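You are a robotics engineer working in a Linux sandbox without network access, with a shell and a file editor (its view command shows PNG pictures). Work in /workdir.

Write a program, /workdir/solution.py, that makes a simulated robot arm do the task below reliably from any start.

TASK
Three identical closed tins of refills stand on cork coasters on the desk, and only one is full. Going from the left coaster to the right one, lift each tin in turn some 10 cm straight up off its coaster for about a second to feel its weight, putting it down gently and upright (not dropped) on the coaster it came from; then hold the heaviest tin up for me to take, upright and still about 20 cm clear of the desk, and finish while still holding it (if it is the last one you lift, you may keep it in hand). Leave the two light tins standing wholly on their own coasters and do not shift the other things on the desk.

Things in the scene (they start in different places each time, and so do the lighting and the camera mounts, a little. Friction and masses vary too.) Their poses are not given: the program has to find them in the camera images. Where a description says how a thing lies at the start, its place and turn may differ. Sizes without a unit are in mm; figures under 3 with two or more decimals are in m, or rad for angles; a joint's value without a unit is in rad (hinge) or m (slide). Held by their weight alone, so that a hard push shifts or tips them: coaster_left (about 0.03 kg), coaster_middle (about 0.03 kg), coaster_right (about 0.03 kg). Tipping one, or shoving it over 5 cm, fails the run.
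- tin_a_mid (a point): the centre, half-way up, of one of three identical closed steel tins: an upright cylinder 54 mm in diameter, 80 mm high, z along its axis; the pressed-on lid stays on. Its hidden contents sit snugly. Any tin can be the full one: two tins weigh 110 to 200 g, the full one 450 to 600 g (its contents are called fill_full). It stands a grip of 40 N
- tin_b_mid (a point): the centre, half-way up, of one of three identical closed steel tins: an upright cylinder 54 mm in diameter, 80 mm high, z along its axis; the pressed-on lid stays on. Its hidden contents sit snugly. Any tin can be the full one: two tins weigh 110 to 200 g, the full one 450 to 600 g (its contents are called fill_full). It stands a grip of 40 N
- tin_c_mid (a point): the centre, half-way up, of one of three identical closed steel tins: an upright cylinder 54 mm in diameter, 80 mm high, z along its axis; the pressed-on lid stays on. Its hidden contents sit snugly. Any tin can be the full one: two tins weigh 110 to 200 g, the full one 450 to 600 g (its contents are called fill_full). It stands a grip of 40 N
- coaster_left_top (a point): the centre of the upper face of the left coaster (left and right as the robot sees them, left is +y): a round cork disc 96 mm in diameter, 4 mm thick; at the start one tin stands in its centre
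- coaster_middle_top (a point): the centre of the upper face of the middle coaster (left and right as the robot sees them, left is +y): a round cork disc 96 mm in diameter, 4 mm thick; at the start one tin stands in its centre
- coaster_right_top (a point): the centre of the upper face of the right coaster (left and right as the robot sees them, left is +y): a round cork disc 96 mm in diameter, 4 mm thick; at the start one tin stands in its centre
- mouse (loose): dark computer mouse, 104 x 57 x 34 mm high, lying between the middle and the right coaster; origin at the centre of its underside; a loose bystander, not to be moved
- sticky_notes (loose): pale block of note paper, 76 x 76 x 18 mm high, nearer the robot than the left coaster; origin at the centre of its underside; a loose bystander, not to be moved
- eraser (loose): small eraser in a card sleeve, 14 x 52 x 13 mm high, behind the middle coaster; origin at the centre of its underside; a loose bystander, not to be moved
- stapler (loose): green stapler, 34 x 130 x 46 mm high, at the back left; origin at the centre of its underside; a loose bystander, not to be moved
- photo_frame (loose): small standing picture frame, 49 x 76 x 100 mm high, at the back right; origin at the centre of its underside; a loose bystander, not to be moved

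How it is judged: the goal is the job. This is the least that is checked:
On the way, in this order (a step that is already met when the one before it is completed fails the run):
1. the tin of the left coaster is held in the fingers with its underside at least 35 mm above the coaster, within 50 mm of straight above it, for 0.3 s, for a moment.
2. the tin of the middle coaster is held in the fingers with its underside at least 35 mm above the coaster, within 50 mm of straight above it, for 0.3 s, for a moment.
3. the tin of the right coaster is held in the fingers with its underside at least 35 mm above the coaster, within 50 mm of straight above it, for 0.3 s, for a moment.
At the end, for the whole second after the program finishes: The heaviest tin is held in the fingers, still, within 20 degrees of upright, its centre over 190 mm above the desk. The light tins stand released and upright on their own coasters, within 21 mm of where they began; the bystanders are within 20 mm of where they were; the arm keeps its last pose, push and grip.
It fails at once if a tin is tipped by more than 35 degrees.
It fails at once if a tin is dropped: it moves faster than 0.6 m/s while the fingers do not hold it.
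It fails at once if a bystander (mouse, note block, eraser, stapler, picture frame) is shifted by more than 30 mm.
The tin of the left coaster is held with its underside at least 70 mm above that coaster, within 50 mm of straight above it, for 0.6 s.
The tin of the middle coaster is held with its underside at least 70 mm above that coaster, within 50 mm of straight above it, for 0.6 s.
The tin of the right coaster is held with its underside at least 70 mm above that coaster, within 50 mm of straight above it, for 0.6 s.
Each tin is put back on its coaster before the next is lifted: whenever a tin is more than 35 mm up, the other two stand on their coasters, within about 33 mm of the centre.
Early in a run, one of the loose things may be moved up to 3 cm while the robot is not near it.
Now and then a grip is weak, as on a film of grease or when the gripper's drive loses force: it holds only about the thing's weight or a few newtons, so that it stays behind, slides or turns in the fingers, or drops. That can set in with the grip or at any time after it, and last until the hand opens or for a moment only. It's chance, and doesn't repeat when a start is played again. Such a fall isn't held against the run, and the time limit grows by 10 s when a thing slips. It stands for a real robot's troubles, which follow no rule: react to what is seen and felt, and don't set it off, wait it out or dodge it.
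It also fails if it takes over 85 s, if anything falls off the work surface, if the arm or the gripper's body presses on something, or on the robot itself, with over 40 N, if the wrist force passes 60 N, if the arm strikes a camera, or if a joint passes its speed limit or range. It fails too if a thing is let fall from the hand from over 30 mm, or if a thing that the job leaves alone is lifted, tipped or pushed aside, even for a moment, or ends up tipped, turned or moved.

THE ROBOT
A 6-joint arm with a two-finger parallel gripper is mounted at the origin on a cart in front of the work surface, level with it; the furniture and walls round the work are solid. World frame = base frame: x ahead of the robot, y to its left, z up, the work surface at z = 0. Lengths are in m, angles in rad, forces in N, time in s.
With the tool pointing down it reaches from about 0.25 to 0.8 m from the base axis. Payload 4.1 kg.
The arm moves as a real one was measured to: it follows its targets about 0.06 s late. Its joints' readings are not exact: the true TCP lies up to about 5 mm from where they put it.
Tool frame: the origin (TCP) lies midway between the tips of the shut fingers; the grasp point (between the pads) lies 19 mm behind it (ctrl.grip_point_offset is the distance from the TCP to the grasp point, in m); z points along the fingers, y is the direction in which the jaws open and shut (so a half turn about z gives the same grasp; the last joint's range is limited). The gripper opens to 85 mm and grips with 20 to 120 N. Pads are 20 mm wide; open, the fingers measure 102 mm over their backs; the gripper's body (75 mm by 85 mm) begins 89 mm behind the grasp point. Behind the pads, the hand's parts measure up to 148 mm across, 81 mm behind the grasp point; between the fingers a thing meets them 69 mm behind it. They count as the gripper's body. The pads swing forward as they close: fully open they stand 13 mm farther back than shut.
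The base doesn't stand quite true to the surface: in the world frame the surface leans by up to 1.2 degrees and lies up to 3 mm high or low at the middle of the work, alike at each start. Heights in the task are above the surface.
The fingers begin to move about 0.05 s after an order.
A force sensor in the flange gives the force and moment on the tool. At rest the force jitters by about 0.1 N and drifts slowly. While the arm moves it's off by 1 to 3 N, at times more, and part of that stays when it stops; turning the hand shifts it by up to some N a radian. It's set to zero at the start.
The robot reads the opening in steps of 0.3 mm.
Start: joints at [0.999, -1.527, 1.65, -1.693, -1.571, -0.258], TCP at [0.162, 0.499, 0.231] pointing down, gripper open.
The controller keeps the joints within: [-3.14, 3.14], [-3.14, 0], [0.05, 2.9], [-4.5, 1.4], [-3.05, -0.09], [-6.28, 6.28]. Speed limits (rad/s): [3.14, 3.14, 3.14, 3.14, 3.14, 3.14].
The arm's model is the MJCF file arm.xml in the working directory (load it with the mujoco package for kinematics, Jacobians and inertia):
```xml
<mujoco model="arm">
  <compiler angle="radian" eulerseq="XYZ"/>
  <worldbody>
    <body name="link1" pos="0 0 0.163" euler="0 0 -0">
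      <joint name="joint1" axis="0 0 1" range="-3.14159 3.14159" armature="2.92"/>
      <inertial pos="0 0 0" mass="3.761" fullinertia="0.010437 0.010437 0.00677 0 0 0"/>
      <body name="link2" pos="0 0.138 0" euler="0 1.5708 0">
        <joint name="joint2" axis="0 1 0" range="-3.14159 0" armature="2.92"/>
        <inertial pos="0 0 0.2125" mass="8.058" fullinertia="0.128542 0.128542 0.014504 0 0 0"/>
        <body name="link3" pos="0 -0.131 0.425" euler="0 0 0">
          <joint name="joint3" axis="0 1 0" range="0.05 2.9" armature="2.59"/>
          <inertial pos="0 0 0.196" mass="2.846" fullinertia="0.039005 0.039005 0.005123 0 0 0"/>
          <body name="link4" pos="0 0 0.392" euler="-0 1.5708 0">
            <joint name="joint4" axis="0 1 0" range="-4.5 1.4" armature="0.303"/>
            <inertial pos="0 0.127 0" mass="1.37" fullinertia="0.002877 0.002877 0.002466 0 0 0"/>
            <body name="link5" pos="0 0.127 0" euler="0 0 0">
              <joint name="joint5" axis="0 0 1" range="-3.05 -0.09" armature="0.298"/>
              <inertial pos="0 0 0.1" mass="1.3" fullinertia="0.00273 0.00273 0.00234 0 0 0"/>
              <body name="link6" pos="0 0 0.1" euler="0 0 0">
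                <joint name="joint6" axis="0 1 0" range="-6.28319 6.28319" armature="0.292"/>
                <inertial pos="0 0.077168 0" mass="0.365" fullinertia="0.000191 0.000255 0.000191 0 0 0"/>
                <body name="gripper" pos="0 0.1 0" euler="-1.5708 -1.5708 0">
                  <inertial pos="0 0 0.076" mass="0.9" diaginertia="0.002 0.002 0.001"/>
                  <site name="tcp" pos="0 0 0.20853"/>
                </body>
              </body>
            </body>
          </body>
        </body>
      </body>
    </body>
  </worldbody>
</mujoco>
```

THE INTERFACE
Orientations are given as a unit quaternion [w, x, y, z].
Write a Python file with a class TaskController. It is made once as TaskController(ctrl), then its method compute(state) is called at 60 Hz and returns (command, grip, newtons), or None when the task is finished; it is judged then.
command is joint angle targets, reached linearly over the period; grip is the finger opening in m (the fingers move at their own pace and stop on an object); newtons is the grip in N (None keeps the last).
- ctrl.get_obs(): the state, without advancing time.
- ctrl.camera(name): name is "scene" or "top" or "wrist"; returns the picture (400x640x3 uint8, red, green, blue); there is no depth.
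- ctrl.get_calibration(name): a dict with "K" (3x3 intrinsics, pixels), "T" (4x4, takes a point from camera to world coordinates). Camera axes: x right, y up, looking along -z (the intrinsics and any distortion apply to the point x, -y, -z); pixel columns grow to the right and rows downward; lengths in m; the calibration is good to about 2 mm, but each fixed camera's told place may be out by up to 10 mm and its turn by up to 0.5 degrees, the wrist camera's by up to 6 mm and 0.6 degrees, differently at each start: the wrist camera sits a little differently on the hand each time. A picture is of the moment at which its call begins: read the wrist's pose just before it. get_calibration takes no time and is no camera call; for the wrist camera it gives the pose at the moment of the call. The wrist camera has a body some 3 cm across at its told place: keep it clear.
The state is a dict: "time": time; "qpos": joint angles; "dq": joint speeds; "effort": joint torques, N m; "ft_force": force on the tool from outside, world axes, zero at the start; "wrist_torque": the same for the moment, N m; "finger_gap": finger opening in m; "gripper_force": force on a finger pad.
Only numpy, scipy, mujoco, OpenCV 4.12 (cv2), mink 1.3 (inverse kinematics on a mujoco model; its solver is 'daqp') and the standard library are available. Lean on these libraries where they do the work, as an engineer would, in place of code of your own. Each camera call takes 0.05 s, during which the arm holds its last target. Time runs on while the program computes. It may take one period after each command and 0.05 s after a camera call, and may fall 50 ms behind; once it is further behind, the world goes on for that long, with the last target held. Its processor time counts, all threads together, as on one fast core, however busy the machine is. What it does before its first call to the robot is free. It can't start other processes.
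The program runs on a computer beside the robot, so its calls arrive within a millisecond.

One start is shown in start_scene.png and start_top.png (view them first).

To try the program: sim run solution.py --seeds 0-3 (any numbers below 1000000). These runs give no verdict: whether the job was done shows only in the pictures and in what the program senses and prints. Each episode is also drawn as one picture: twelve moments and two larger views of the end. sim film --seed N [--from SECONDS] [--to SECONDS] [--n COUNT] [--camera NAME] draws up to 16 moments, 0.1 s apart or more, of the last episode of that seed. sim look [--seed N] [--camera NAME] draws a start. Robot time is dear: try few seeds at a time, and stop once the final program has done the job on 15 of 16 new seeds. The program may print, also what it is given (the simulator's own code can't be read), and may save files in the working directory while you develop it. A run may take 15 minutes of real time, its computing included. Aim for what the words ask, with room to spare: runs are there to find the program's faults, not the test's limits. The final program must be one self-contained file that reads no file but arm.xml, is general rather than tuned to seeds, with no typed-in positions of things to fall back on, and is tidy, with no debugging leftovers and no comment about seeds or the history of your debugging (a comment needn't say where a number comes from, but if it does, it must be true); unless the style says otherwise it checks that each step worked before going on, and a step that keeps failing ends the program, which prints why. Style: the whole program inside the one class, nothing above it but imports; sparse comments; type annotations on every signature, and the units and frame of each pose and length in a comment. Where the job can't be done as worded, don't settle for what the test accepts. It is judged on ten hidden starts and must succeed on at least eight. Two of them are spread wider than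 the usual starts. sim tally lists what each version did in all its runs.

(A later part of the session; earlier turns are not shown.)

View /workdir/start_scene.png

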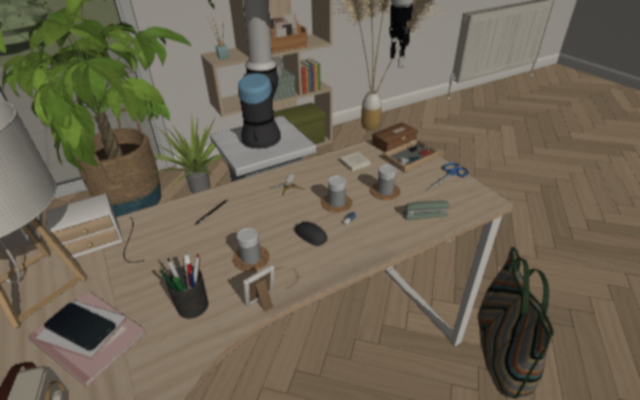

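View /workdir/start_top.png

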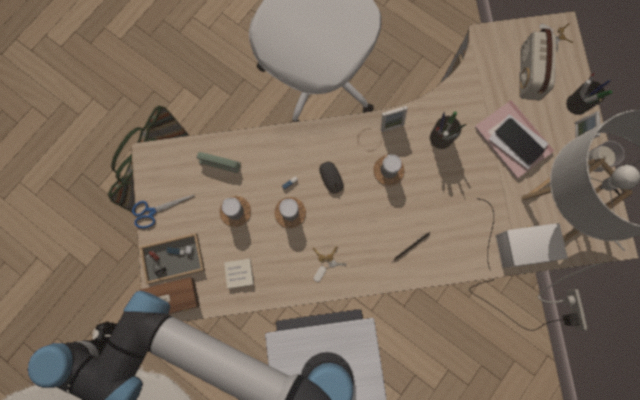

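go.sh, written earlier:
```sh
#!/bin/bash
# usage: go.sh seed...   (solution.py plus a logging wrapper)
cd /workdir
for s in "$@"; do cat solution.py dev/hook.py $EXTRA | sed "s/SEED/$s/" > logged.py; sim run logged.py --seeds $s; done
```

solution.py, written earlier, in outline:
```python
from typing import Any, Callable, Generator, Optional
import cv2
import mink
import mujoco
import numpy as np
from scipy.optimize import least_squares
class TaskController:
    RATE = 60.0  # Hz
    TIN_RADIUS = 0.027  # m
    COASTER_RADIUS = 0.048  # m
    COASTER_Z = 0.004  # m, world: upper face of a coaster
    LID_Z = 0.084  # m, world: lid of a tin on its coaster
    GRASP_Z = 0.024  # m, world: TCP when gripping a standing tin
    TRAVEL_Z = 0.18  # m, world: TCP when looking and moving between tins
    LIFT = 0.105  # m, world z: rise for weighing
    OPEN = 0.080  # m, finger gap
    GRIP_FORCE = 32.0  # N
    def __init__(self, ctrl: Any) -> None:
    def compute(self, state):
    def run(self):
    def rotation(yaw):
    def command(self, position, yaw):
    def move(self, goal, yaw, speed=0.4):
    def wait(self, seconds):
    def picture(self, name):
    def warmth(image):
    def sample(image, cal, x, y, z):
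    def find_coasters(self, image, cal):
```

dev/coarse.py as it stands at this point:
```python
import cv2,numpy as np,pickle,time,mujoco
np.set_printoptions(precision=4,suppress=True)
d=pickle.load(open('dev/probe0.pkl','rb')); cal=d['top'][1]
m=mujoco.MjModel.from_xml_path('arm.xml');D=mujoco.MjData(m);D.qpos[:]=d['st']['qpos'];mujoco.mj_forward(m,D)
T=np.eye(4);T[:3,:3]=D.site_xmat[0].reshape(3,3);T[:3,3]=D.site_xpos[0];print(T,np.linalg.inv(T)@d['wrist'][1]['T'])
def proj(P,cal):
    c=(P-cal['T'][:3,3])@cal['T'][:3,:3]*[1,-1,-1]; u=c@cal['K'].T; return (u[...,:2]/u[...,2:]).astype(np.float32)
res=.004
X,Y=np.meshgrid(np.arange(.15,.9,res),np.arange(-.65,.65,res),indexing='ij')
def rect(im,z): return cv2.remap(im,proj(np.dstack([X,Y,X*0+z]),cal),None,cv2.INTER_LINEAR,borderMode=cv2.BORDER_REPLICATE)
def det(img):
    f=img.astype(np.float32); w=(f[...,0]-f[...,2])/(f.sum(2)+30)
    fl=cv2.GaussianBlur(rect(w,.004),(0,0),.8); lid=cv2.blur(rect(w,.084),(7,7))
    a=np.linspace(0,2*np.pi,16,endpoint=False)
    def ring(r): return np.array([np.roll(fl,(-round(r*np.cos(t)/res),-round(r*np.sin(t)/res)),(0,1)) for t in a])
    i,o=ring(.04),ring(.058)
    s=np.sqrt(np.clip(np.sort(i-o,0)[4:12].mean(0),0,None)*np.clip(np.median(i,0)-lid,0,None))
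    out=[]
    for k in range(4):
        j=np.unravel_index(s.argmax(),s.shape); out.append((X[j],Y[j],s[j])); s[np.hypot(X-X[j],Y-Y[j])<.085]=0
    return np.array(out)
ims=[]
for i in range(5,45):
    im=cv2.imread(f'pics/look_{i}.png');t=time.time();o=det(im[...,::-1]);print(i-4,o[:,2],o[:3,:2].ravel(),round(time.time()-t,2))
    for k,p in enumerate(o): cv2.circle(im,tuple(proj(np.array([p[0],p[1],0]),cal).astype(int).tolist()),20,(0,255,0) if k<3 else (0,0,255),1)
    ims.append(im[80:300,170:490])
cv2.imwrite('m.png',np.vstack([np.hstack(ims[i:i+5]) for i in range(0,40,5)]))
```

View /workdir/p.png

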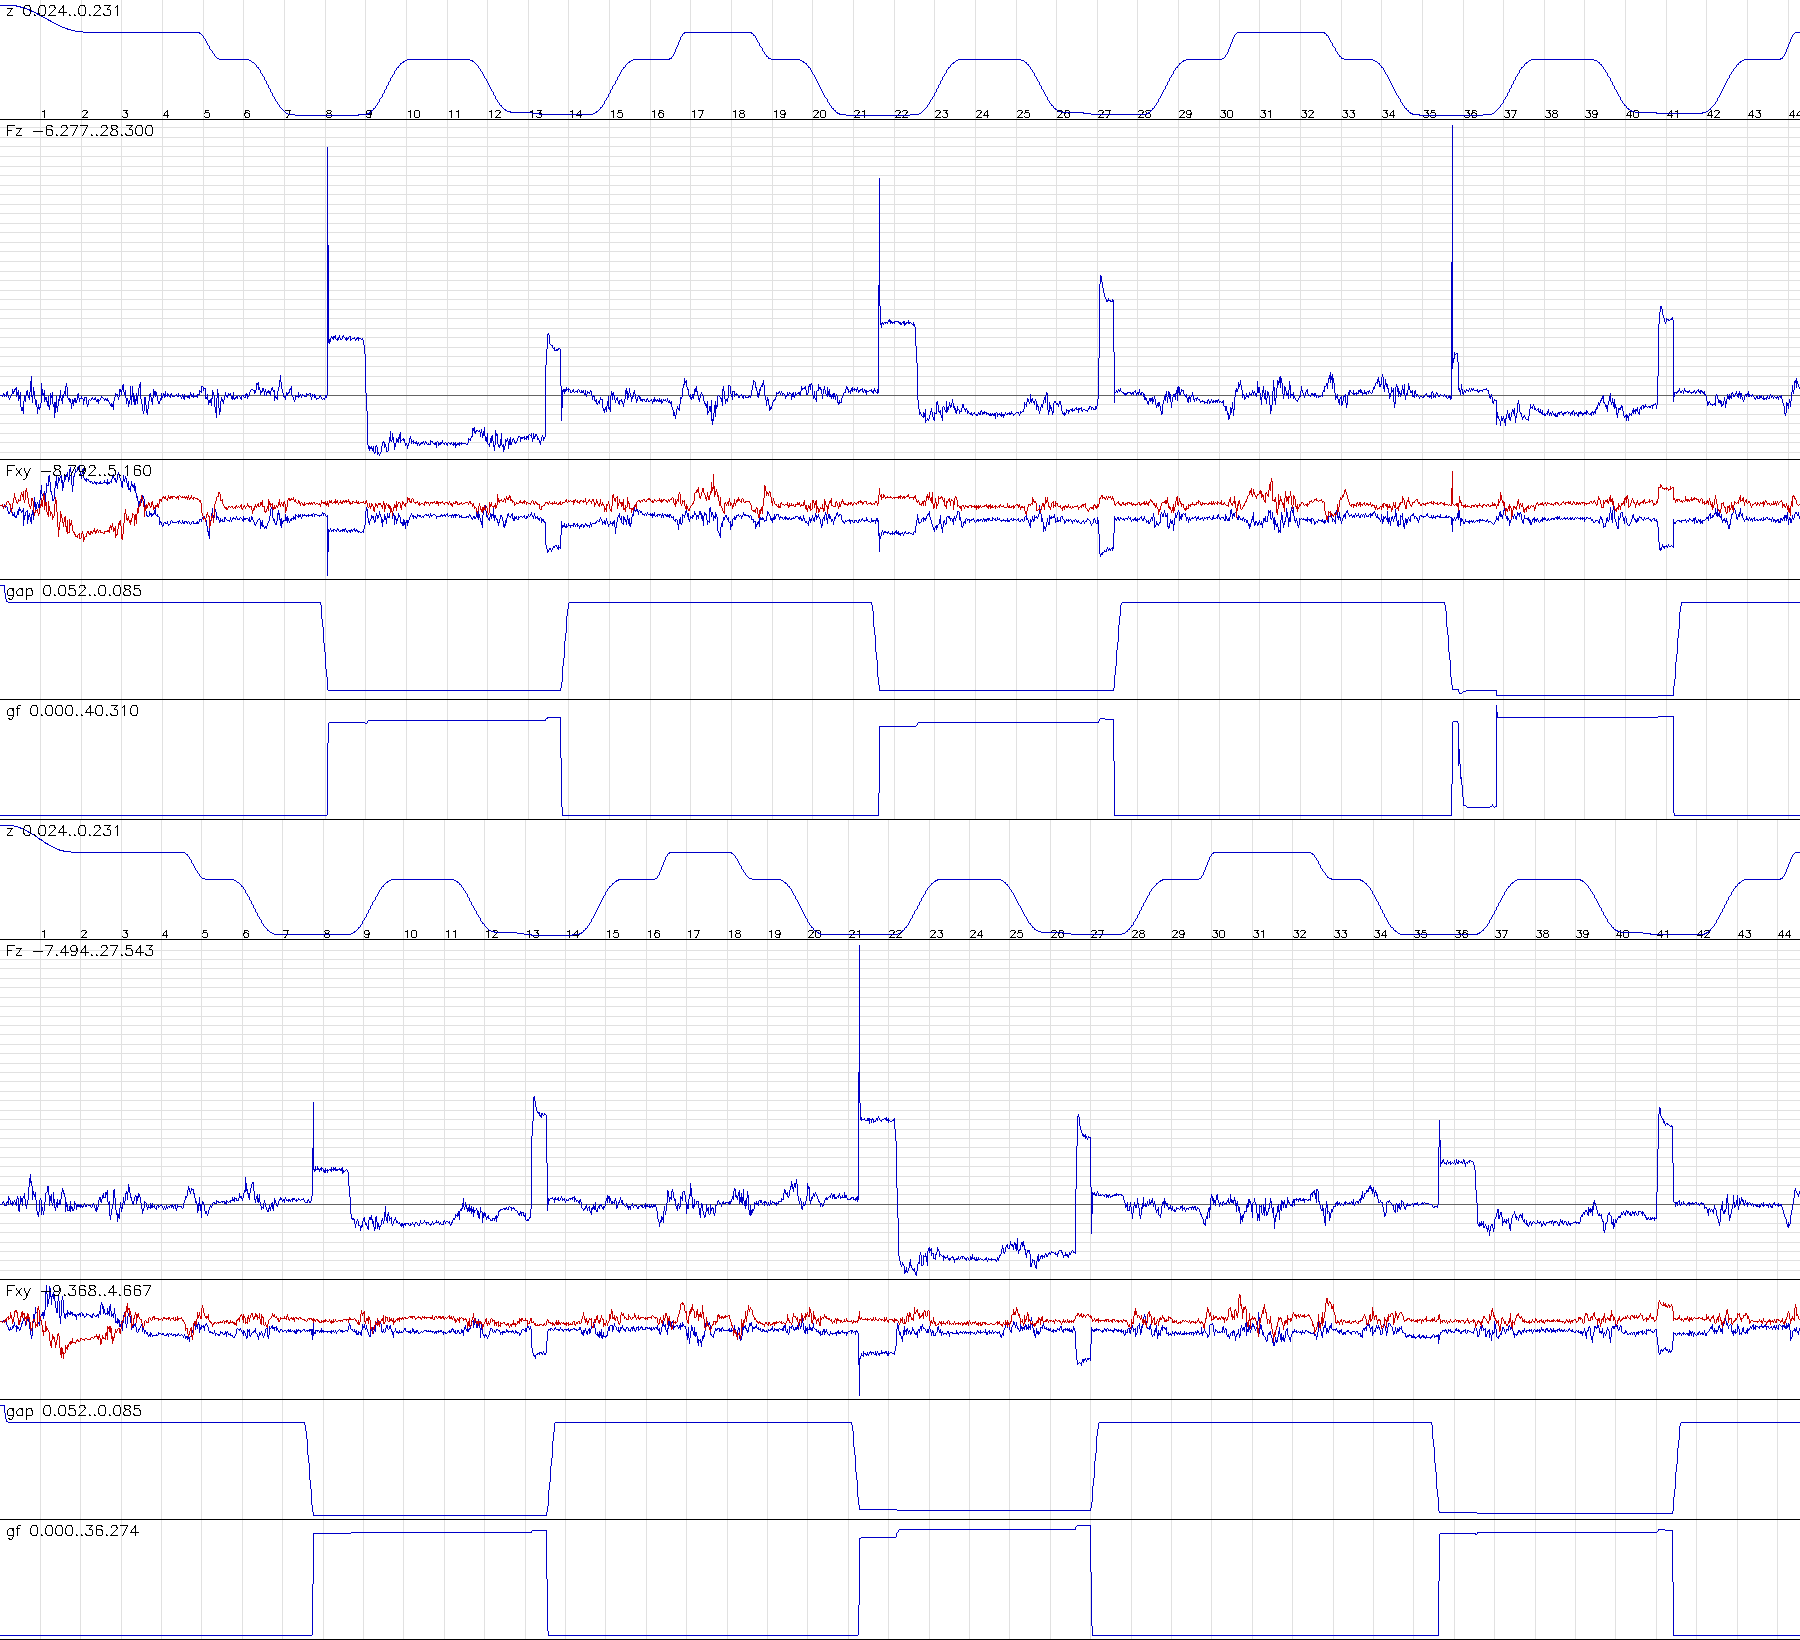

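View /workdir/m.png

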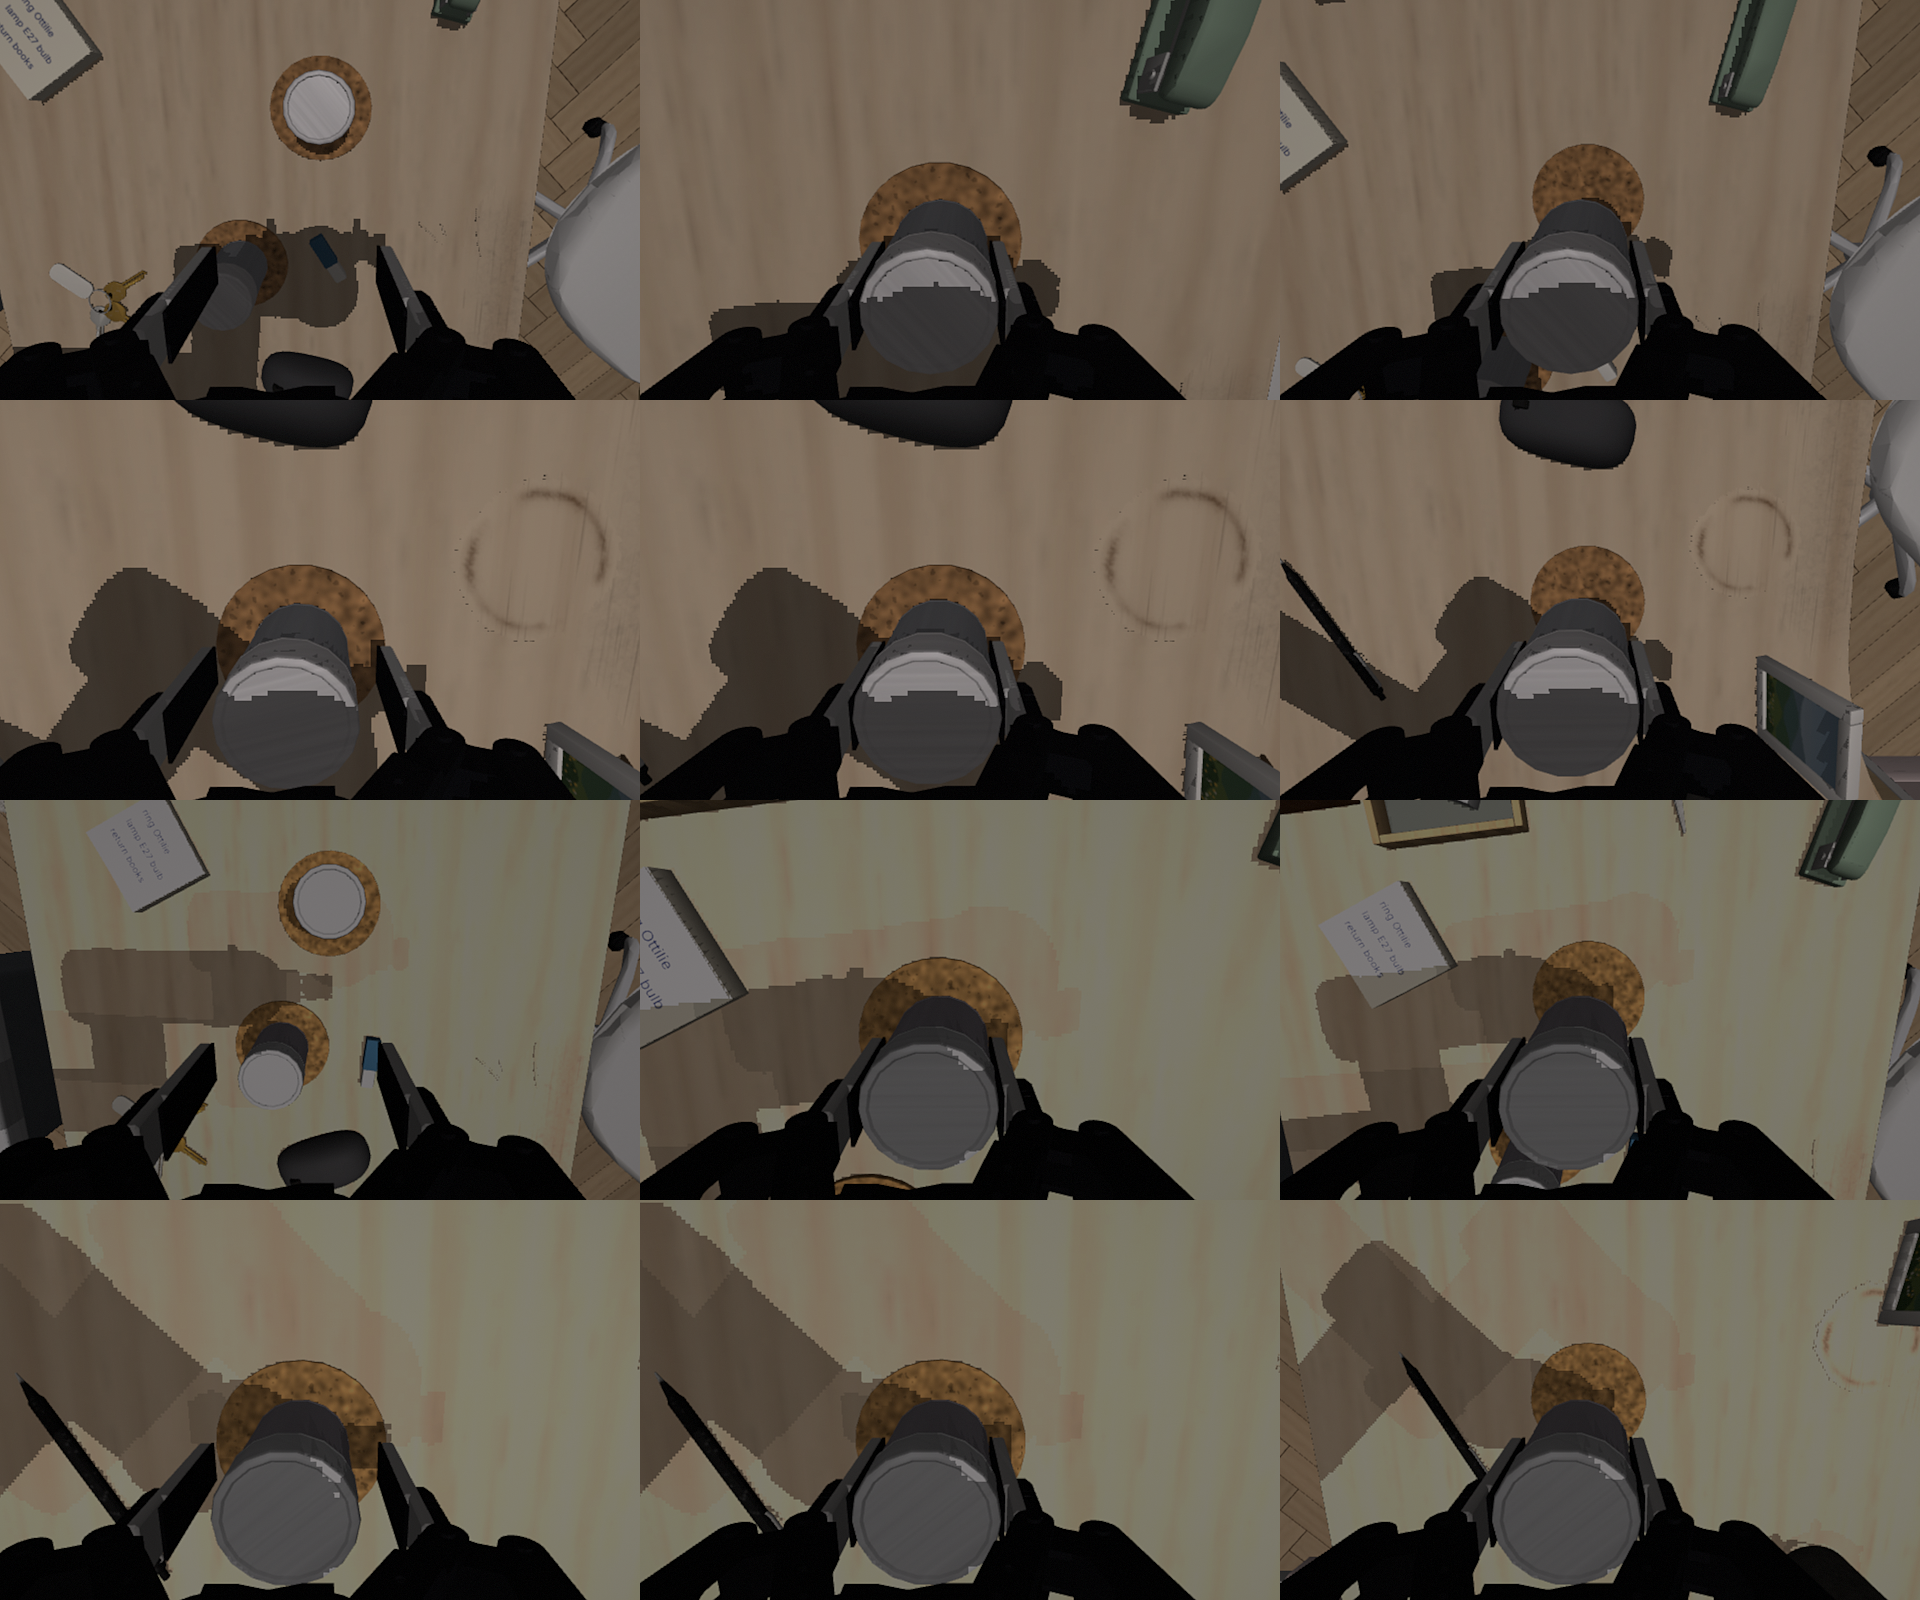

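```bash
cd /workdir; cat > solution.py <<'E'
from dataclasses import dataclass
from typing import Any, Callable, Generator, Iterator, Optional

import cv2
import mink
import mujoco
import numpy as np
from numpy.typing import ArrayLike
from scipy.optimize import least_squares


class TaskController:
    """Weighs three tins from left to right, then holds up the heaviest.

    The steps are generators that yield once per control period. The tool always points
    down; a yaw is the heading of its x axis (rad, about world z).
    """

    RATE = 60.0  # Hz
    ATTEMPTS = 4

    TIN_RADIUS = 0.027  # m
    COASTER_RADIUS = 0.048  # m
    COASTER_Z = 0.004  # m above the desk: upper face of a coaster
    LID_Z = 0.084  # m above the desk: lid of a tin on its coaster
    SEAT_RADIUS = 0.014  # m, world xy: farthest a tin may be left from its coaster's centre

    TRAVEL_Z = 0.18  # m, world: TCP height for looking and for moving between tins
    GRASP_DEPTH = 0.059  # m, world z: TCP below the lid
    WEIGH_RISE = 0.105  # m, world z
    OFFER_RISE = 0.200  # m, world z

    OPEN_GAP = 0.078  # m between the pads
    SHUT_GAP = 0.042  # m between the pads
    EMPTY_GAP = 0.047  # m between the pads: any less and no tin is there
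    GRIP_FORCE = 28.0  # N
    SLIP_LIMIT = 0.008  # m, tool z: slide since gripping
    CREEP_LIMIT = 0.002  # m, tool z: slide while held still
    WEIGHT_RANGES = ((0.3, 2.9), (3.5, 7.5))  # N: credible readings of a light and a full tin

    class Failure(Exception):
        """The job cannot go on."""

    class BadHold(Exception):
        """The tin has to be put down and gripped anew."""

    @dataclass(eq=False)
    class Site:
        name: str
        coaster: np.ndarray  # m, world xy
        yaw: float  # rad, world: keeps the fingers clear of the neighbours
        seat: Optional[np.ndarray] = None  # m, world xy from the coaster's centre: the tin's place
        weight: Optional[float] = None  # N

    def __init__(self, ctrl: Any) -> None:
        self.ctrl = ctrl
        model = mujoco.MjModel.from_xml_path("arm.xml")
        self.tcp_task = mink.FrameTask("tcp", "site", position_cost=1.0, orientation_cost=1.0)
        self.state = ctrl.get_obs()
        self.arm = mink.Configuration(model, np.array(self.state["qpos"]))
        tcp = self.arm.get_transform_frame_to_world("tcp", "site").as_matrix()  # m, tool to world
        mount = np.linalg.inv(tcp) @ ctrl.get_calibration("wrist")["T"]  # m, camera to tool
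        self.position = tcp[:3, 3]  # m, world: commanded TCP
        self.yaw = float(np.arctan2(tcp[1, 0], tcp[0, 0]))  # rad, world: commanded
        self.camera_offset = mount[:2, 3]  # m, tool xy
        self.camera_bias = np.zeros(2)  # m, tool xy: error of places seen by the wrist camera
        self.gap = self.OPEN_GAP  # m between the pads: commanded
        self.tare = 0.0  # N, world z: force reading of the empty hand
        self.grasp_z = 0.0  # m, world: TCP height at the last grip
        self.gripped_overhang = 0.0  # m, tool z: the tin's underside at the last grip
        self.sites: list[TaskController.Site] = []
        self.script = self.run()

    def compute(self, state: dict) -> Optional[tuple[np.ndarray, float, float]]:
        """Returns joint targets (rad), finger gap (m) and grip (N), or None when finished."""
        self.state = state
        try:
            next(self.script)
        except StopIteration:
            return None
        except self.Failure as failure:
            print(f"Stopped: {failure}")
            return None
        return self.arm.q, self.gap, self.GRIP_FORCE

    # The job

    def run(self) -> Iterator[None]:
        yield from self.survey()
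        yield from self.calibrate_camera(self.sites[0])
        for site in self.sites:
            yield from self.visit(site)
        full = self.heaviest()
        if full is not self.sites[-1]:
            yield from self.visit(full)
        print(f"Holding up the {full.name} tin")

    def heaviest(self) -> Optional[Site]:
        """The site of the full tin, or None until all are weighed."""
        if any(site.weight is None for site in self.sites):
            return None
        _, second, first = sorted(self.sites, key=lambda site: site.weight)
        if first.weight - second.weight < 1.0:
            raise self.Failure("no tin is clearly heavier than the others")
        return first

    def visit(self, site: Site) -> Iterator[None]:
        """Ends with the tin weighed: held up if known to be the heaviest, else seen back in place."""
        lid = yield from self.locate(site)  # m, world
        offset = lid[:2] - site.coaster  # m, world xy
        site.seat = offset / max(1.0, np.linalg.norm(offset) / (0.7 * self.SEAT_RADIUS))
        for _ in range(self.ATTEMPTS):
            trouble = None
            yield from self.grasp(lid)
            try:
                if site.weight is None:
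                    site.weight = yield from self.weigh()
                    print(f"The {site.name} tin weighs {site.weight:.1f} N")
                if site is self.heaviest():
                    yield from self.hold_up(self.OFFER_RISE)
                    return
            except self.BadHold as bad_hold:
                trouble = str(bad_hold)
            yield from self.put_down(site.coaster + site.seat)
            lid = yield from self.locate(site)
            if trouble is None and np.linalg.norm(lid[:2] - site.coaster) > self.SEAT_RADIUS:
                trouble = "it is not well on its coaster"
            if trouble is None:
                return
            print(f"Trouble with the {site.name} tin: {trouble}")
        raise self.Failure(f"gave up on the {site.name} tin: {trouble}")

    def survey(self) -> Iterator[None]:
        for _ in range(self.ATTEMPTS):
            image, camera = self.picture("top")
            coasters = self.find_coasters(image, camera)  # m, world xy
            if len(coasters) == 3:
                self.sites = [self.Site(name, centre, self.clearest_yaw(image, camera, centre))
                              for name, centre in zip(("left", "middle", "right"), coasters)]
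                return
            yield from self.wait(0.5)
        raise self.Failure("the top camera does not show three tins on coasters")

    def calibrate_camera(self, site: Site) -> Iterator[None]:
        """Sees one tin at two yaws: the mounting error turns with the hand, the tin does not."""
        bearing = np.arctan2(site.coaster[1], site.coaster[0])  # rad, world
        other_yaw = site.yaw + np.copysign(np.pi / 2, bearing - site.yaw)  # rad, world
        turn = (self.rotation(other_yaw) - self.rotation(site.yaw))[:2, :2]
        for _ in range(self.ATTEMPTS):
            first, _ = yield from self.look(site, other_yaw)  # m, world
            second, _ = yield from self.look(site, site.yaw)  # m, world
            bias = np.linalg.solve(turn, (first - second)[:2])  # m, tool xy
            if np.linalg.norm(bias) < 0.012:
                self.camera_bias = bias
                return
        raise self.Failure("the wrist camera's views of a tin keep disagreeing")

    def locate(self, site: Site) -> Generator[None, None, np.ndarray]:
        """Updates the coaster's place and the tare; returns the lid's centre (m, world)."""
        lid, site.coaster = yield from self.look(site, site.yaw)
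        self.tare = yield from self.mean_force(0.15)
        return lid

    def look(self, site: Site, yaw: float) -> Generator[None, None, tuple[np.ndarray, np.ndarray]]:
        """Centres of the lid (m, world) and the coaster (m, world xy), seen from straight above."""
        to_world = self.rotation(yaw)[:2, :2]
        bias = to_world @ self.camera_bias  # m, world xy
        aim = site.coaster + bias  # m, world xy
        for _ in range(self.ATTEMPTS):
            yield from self.move([*(aim - to_world @ self.camera_offset), self.TRAVEL_Z], yaw=yaw)
            yield from self.wait(0.2)
            image, camera = self.picture("wrist")
            warmth = self.warmth(image)
            lid = self.fit_disc(-warmth, camera, aim, self.LID_Z, self.TIN_RADIUS)
            if lid is None:
                continue
            if np.linalg.norm(lid[:2] - aim) > 0.015:
                aim = lid[:2]
                continue
            coaster = self.fit_disc(warmth, camera, aim, self.COASTER_Z, self.COASTER_RADIUS)
            distance = camera["T"][2, 3] - self.LID_Z  # m, world z
            desk_z = np.clip(distance * (1 - self.TIN_RADIUS / lid[2]), -0.008, 0.008)  # m, world
            return (np.append(lid[:2] - bias, desk_z + self.LID_Z),
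                    site.coaster if coaster is None else coaster[:2] - bias)
        raise self.Failure(f"no upright tin is seen at the {site.name} coaster")

    def grasp(self, lid: np.ndarray) -> Iterator[None]:
        """Takes a firm grip of the tin under `lid` (m, world)."""
        self.grasp_z = lid[2] - self.GRASP_DEPTH
        yield from self.move([*lid[:2], self.TRAVEL_Z - 0.02])
        if not (yield from self.move([*lid[:2], self.grasp_z], 0.2, stop=lambda: self.push() > 8.0)):
            yield from self.move([*lid[:2], self.TRAVEL_Z])
            raise self.Failure("the hand met something on its way down to a tin")
        for _ in range(self.ATTEMPTS):
            yield from self.move_fingers(self.SHUT_GAP, 0.6)
            if not self.grip_is_weak():
                self.gripped_overhang = self.overhang()
                return
            print("The grip is weak: gripping again")
            yield from self.release()
        raise self.Failure("the fingers get no firm grip of a tin")

    def weigh(self) -> Generator[None, None, float]:
        weight = yield from self.hold_up(self.WEIGH_RISE)  # N
        if not any(low < weight < high for low, high in self.WEIGHT_RANGES):
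            raise self.BadHold(f"{weight:.1f} N fits neither a light nor a full tin")
        return weight

    def hold_up(self, rise: float) -> Generator[None, None, float]:
        """Holds the tin `rise` (m, world z) above its coaster for a second; returns its weight (N)."""
        yield from self.move([*self.position[:2], self.grasp_z + rise], 0.2, stop=self.grip_is_weak)
        yield from self.wait(0.2)
        before = self.check_hold()  # m, tool z
        force = yield from self.mean_force(0.7)
        if abs(self.check_hold() - before) > self.CREEP_LIMIT:
            raise self.BadHold("it creeps in the fingers")
        return self.tare - force

    def check_hold(self) -> float:
        """Raises BadHold unless the tin is still well held; returns its slip (m, tool z)."""
        if self.hand_is_empty():
            raise self.BadHold("it slipped out of the fingers")
        if self.grip_is_weak():
            raise self.BadHold("the grip lost its force")
        slip = self.slip()
        if abs(slip) > self.SLIP_LIMIT:
            raise self.BadHold(f"it slid about {1000 * slip:.0f} mm in the fingers")
        return slip

    def put_down(self, place: np.ndarray) -> Iterator[None]:
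        """Stands the tin, if it is still held, at `place` (m, world xy) and withdraws the hand."""
        def interrupted() -> bool:
            return self.hand_is_empty() or self.push() > 4.0

        # Clearance (m, world z) under the tin and speed (m/s); a tin that has slid lands early.
        for clearance, speed in ((0.040, 0.2), (0.004, 0.08)):
            if interrupted():
                break
            height = self.grasp_z + clearance + abs(self.slip())  # m, world
            if height < self.position[2]:
                yield from self.move([*place, height], speed, stop=interrupted)
                yield from self.wait(0.1)
        yield from self.touch_down()
        yield from self.release()
        yield from self.move([*self.position[:2], self.TRAVEL_Z], 0.3)

    def touch_down(self) -> Iterator[None]:
        """Creeps down until the coaster bears the tin, at most to just below the height of the grip."""
        step = np.array([0.0, 0.0, 0.010 / self.RATE])  # m, world
        lowest = self.grasp_z - 0.002  # m, world
        while self.position[2] > lowest and not self.hand_is_empty():
            if self.push() > 2.0 and (yield from self.mean_force(0.1)) - self.tare > 1.5:
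                return
            self.command(self.position - step, self.yaw)
            yield

    def release(self) -> Iterator[None]:
        for _ in range(self.ATTEMPTS):
            yield from self.move_fingers(self.OPEN_GAP, 0.3)
            if self.state["finger_gap"] > self.OPEN_GAP - 0.004:
                return
        raise self.Failure("the fingers do not open")

    # Touch

    def push(self) -> float:
        """Force (N, world z) on the hand from outside."""
        return self.state["ft_force"][2] - self.tare

    def hand_is_empty(self) -> bool:
        return self.state["finger_gap"] < self.EMPTY_GAP

    def grip_is_weak(self) -> bool:
        return self.hand_is_empty() or self.state["gripper_force"] < 0.6 * self.GRIP_FORCE

    def mean_force(self, seconds: float) -> Generator[None, None, float]:
        """Mean force reading (N, world z) while the arm stands."""
        readings = []
        for _ in self.wait(seconds):
            yield
            readings.append(self.state["ft_force"][2])
        return float(np.mean(readings))

    # Motion

    @staticmethod
    def rotation(yaw: float) -> np.ndarray:
        """Tool-to-world rotation."""
        cos, sin = np.cos(yaw), np.sin(yaw)
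        return np.array([[cos, sin, 0.0], [sin, -cos, 0.0], [0.0, 0.0, -1.0]])

    def command(self, position: np.ndarray, yaw: float) -> None:
        """Sets the joint targets that put the TCP at `position` (m, world)."""
        self.position, self.yaw = position, yaw
        orientation = mink.SO3.from_matrix(self.rotation(yaw))
        self.tcp_task.set_target(mink.SE3.from_rotation_and_translation(orientation, position))
        for _ in range(2):
            self.arm.integrate_inplace(mink.solve_ik(self.arm, [self.tcp_task], 1.0, "daqp", 1e-5), 1.0)
        if np.linalg.norm(self.tcp_task.compute_error(self.arm)) > 0.002:
            raise self.Failure("a tin is out of reach")

    def move(self, goal: ArrayLike, speed: float = 0.45, yaw: Optional[float] = None,
             stop: Optional[Callable[[], bool]] = None) -> Generator[None, None, bool]:
        """Moves the TCP straight to `goal` (m, world) at up to `speed` (m/s); False if stopped."""
        start, start_yaw = self.position, self.yaw  # m and rad, world
        span = np.asarray(goal) - start  # m, world
        turn = 0.0 if yaw is None else yaw - start_yaw  # rad
        length = np.linalg.norm(span)  # m
        swing = np.arctan2(goal[1], goal[0]) - np.arctan2(start[1], start[0])  # rad, about the base
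        acceleration, turn_rate = 1.2, 2.2  # m/s^2, rad/s
        # A minimum-jerk profile peaks at 1.875 L/T in speed and 5.77 L/T^2 in acceleration.
        seconds = max(1.875 * length / speed, np.sqrt(5.77 * length / acceleration),
                      1.875 * (abs(turn) + abs(swing)) / turn_rate)
        for u in np.linspace(0.0, 1.0, int(seconds * self.RATE) + 2)[1:]:
            if stop is not None and stop():
                return False
            share = u**3 * (10 - 15 * u + 6 * u**2)
            self.command(start + share * span, start_yaw + share * turn)
            yield
        return True

    def move_fingers(self, gap: float, seconds: float) -> Iterator[None]:
        """Eases the fingers to `gap` (m between the pads) and lets them settle."""
        for self.gap in np.linspace(self.gap, gap, round(seconds * self.RATE)):
            yield
        yield from self.wait(0.15)

    def wait(self, seconds: float) -> Iterator[None]:
        for _ in range(round(seconds * self.RATE)):
            yield

    # Sight

    def picture(self, name: str) -> tuple[np.ndarray, dict]:
        camera = self.ctrl.get_calibration(name)
        return self.ctrl.camera(name).astype(np.float32), camera

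    @staticmethod
    def warmth(image: np.ndarray) -> np.ndarray:
        """Excess of red over blue, little changed by shadow: high on cork, near zero on steel."""
        red, green, blue = cv2.split(image)
        return (red - blue) / (red + green + blue + 15.0)

    @staticmethod
    def sample(image: np.ndarray, camera: dict, x: ArrayLike, y: ArrayLike, z: ArrayLike) -> np.ndarray:
        """The image's values at a two-dimensional array of points (m, world)."""
        points = np.stack(np.broadcast_arrays(x, y, z), axis=-1)
        pose = camera["T"]  # m, camera to world
        rays = ((points - pose[:3, 3]) @ pose[:3, :3] * [1, -1, -1]) @ camera["K"].T
        pixels = (rays[..., :2] / rays[..., 2:]).astype(np.float32)
        return cv2.remap(image, pixels, None, cv2.INTER_LINEAR, borderMode=cv2.BORDER_REPLICATE)

    @staticmethod
    def spokes(count: int) -> np.ndarray:
        angles = np.linspace(0.0, 2 * np.pi, count, endpoint=False)
        return np.column_stack([np.cos(angles), np.sin(angles)])

    def find_coasters(self, image: np.ndarray, camera: dict) -> list[np.ndarray]:
        """Centres (m, world xy) of up to three cork rings round steel lids, from left to right."""
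        cell = 0.004  # m
        x, y = np.mgrid[0.2:0.85:cell, -0.6:0.6:cell]  # m, world
        warmth = self.warmth(image)
        desk = cv2.GaussianBlur(self.sample(warmth, camera, x, y, self.COASTER_Z), (0, 0), 0.8)
        lid = cv2.blur(self.sample(warmth, camera, x, y, self.LID_Z), (7, 7))

        def ring(radius: float) -> np.ndarray:
            """Warmth at `radius` (m, world xy) round each cell."""
            shifts = np.rint(self.spokes(16) * radius / cell).astype(int)
            return np.array([np.roll(desk, shift, (0, 1)) for shift in shifts])

        inside, outside = ring(self.COASTER_RADIUS - 0.008), ring(self.COASTER_RADIUS + 0.010)
        rim_contrast = np.sort(inside - outside, axis=0)[3:11].mean(axis=0)
        lid_contrast = np.median(inside, axis=0) - 2 * np.abs(lid)
        score = np.sqrt(rim_contrast.clip(0) * lid_contrast.clip(0))
        centres = []
        while len(centres) < 3 and score.max() > 0.04:
            peak = np.unravel_index(score.argmax(), score.shape)
            centres.append(np.array([x[peak], y[peak]]))
            score[np.hypot(x - x[peak], y - y[peak]) < 1.8 * self.COASTER_RADIUS] = 0.0
        return sorted(centres, key=lambda centre: -centre[1])

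    def clearest_yaw(self, image: np.ndarray, camera: dict, centre: np.ndarray) -> float:
        """The yaw (rad, world) with least clutter behind the fingers at `centre` (m, world xy)."""
        dx, dy = np.mgrid[-40:41, -40:41] * 0.004  # m, world xy from the centre
        patch = self.sample(image, camera, centre[0] + dx, centre[1] + dy, self.LID_Z / 2)
        desk = np.median(patch, axis=(0, 1))
        unlike_desk = np.linalg.norm(patch - desk, axis=2) > 0.15 * np.linalg.norm(desk)
        not_shadow = self.warmth(patch) < 0.06
        clutter = unlike_desk & not_shadow & (np.hypot(dx, dy) > self.COASTER_RADIUS)
        points = np.column_stack([dx[clutter], dy[clutter]])  # m, world xy from the centre
        bearing = np.arctan2(centre[1], centre[0])  # rad, world
        finger_back, spread = np.array([0.0, 0.06]), 0.035  # m, tool xy

        def cost(yaw: float) -> float:
            apart = np.abs(points @ self.rotation(yaw)[:2, :2]) - finger_back  # m, tool xy
            return np.exp(-(apart**2).sum(axis=1) / spread**2).sum() + abs(yaw - bearing)

        # Within a quarter turn of the bearing the camera is outboard, so looking needs no extra reach.
        return float(min(bearing + np.linspace(-np.pi / 2, np.pi / 2, 19), key=cost))

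    def fit_disc(self, image: np.ndarray, camera: dict, near: np.ndarray, z: float,
                 radius: float) -> Optional[np.ndarray]:
        """Centre x, y and radius of a bright level disc at height `z`, if seen; all in m, world."""
        dx, dy = np.mgrid[-60:61, -60:61] * 0.002  # m, world xy from `near`
        distance = np.hypot(dx, dy)  # m
        band = np.abs(distance - radius) < 0.007
        inner, outer = band & (distance < radius), band & (distance > radius)
        kernel = (inner / inner.sum() - outer / outer.sum())[30:-30, 30:-30]
        score = cv2.filter2D(self.sample(image, camera, near[0] + dx, near[1] + dy, z), -1, kernel)
        peak = np.unravel_index(np.where(distance < 0.06, score, -1.0).argmax(), score.shape)
        centre = near + [dx[peak], dy[peak]]  # m, world xy

        spokes = self.spokes(72)
        radii = radius + np.linspace(-0.006, 0.006, 49)  # m
        profiles = self.sample(image, camera, centre[0] + spokes[:, :1] * radii,
                               centre[1] + spokes[:, 1:] * radii, z)
        slopes = np.gradient(cv2.GaussianBlur(profiles, (13, 1), 2.5), axis=1)
        edge = centre + spokes * radii[slopes.argmin(axis=1), None]  # m, world xy
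        fit = least_squares(lambda circle: np.linalg.norm(edge - circle[:2], axis=1) - circle[2],
                            [*centre, radius], loss="cauchy", f_scale=0.0005, max_nfev=30)
        is_round = np.mean(np.abs(fit.fun) < 0.0012) > 0.55
        return fit.x if is_round and score[peak] > 0.03 and abs(fit.x[2] / radius - 1) < 0.1 else None

    def overhang(self) -> float:
        """How far (m, tool z) the held tin reaches past the TCP, from its lower edge against the cork.

        A turn in the fingers moves that edge too, so it also shows here.
        """
        image, camera = self.picture("wrist")
        to_world = self.rotation(self.yaw)[:2, :2]
        facing = np.arctan2(self.camera_offset[1], self.camera_offset[0])  # rad, tool
        angles = facing + np.linspace(-0.5, 0.5, 21)  # rad, tool
        wall = self.TIN_RADIUS * np.column_stack([np.cos(angles), np.sin(angles)])  # m, tool xy
        x, y = (self.position[:2] + (wall + self.camera_bias) @ to_world.T).T  # m, world
        depths = np.arange(-0.03, 0.11, 0.0005)  # m, tool z
        strip = self.sample(image, camera, x, y, self.position[2] - depths[:, None])
        profile = self.warmth(strip).mean(axis=1)
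        return float(depths[np.argmax(profile >= (profile[0] + profile.max()) / 2)])

    def slip(self) -> float:
        """How far (m, tool z) the tin has slid since it was gripped."""
        return self.overhang() - self.gripped_overhang
E
python3 - <<'E'
s=open('/workdir/solution.py').read()
s=s.replace("""        yield from self.move([*self.position[:2], self.grasp_z + rise], 0.2, stop=self.grip_is_weak)
        yield from self.wait(0.2)
        before = self.check_hold()  # m, tool z
""","""        top = [*self.position[:2], self.grasp_z + rise]  # m, world
        arrived = yield from self.move(top, 0.2, stop=self.grip_is_weak)
        yield from self.wait(0.2)
        before = self.check_hold()  # m, tool z
        if not arrived:
            raise self.BadHold("the grip gave way during the lift")
""")
open('/workdir/solution.py','w').write(s)
h=open('/workdir/dev/hook.py').read()
h+='''
    def overhang(self):
        o=super().overhang(); print(f'[oh {self.state["time"]:.1f}s {o*1000:.1f}]',end=' '); return o
    def locate(self, site):
        lid=yield from super().locate(site)
        print(f'\\n[{self.state["time"]:.1f}s {site.name} lid {lid} coaster {site.coaster} yaw {site.yaw:.2f} bias {self.camera_bias}]'); return lid
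'''
open('/workdir/dev/hook.py','w').write(h)
E
cat > dev/yaw.py <<'E'
import sys;sys.path.insert(0,'.')
import cv2,numpy as np,pickle
from solution import TaskController as T
t=T.__new__(T);d=pickle.load(open('dev/probe0.pkl','rb'));cal=d['top'][1]
def proj(P,cal=cal):
    c=(np.array(P)-cal['T'][:3,3])@cal['T'][:3,:3]*[1,-1,-1]; u=c@cal['K'].T; return tuple(np.rint(u[:2]/u[2]).astype(int).tolist())
ims=[]
for i in range(5,45):
    im=cv2.imread(f'pics/look_{i}.png');f=im[...,::-1].astype(np.float32)
    cs=t.find_coasters(f,cal);assert len(cs)==3,i
    for c in cs:
        j=t.rotation(t.clearest_yaw(f,cal,c))[:2,1]*.074
        cv2.line(im,proj([*(c+j),.04]),proj([*(c-j),.04]),(0,255,0),2)
    ims.append(im[80:280,170:490])
cv2.imwrite('m.png',np.vstack([np.hstack(ims[i:i+5]) for i in range(0,40,5)]))
def ray(cal,u,v):
    r=np.linalg.inv(cal['K'])@[u,v,1]*[1,-1,-1];return cal['T'][:3,3],cal['T'][:3,:3]@r
o,r=ray(d['scene'][1],192,303);b=o-r*o[2]/r[2];print('cup base',b,[(z,proj([*b[:2],z],d['scene'][1])) for z in (.1,.14,.16,.18)])
E
python3 dev/yaw.py; dev/go.sh 5 33
```

View /workdir/m.png

```text
cup base [ 0.59708097 -0.46603631  0.        ] [(0.1, (183, 274)), (0.14, (179, 262)), (0.16, (177, 255)), (0.18, (174, 249))]
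seed 5: stopped at 0.05 s: the program stopped with an error, or used up its computing time (0.05 s)
  peaks (forces smoothed over 0.04 s; joint_speed as a share of its limit): {'wrist_N': 0.01, 'joint_speed': 0.0}
  printed:
    Traceback (most recent call last):
      File "/workdir/logged.py", line 460, in compute
        self._log.append((state,self.position.copy(),self.grip))
                                                     ^^^^^^^^^
    AttributeError: 'TaskController' object has no attribute 'grip'. Did you mean: 'grasp'?
1 run
seed 33: stopped at 0.05 s: the program stopped with an error, or used up its computing time (0.05 s)
  peaks (forces smoothed over 0.04 s; joint_speed as a share of its limit): {'wrist_N': 0.01, 'joint_speed': 0.0}
  printed:
    Traceback (most recent call last):
      File "/workdir/logged.py", line 460, in compute
        self._log.append((state,self.position.copy(),self.grip))
                                                     ^^^^^^^^^
    AttributeError: 'TaskController' object has no attribute 'grip'. Did you mean: 'grasp'?
1 run
```

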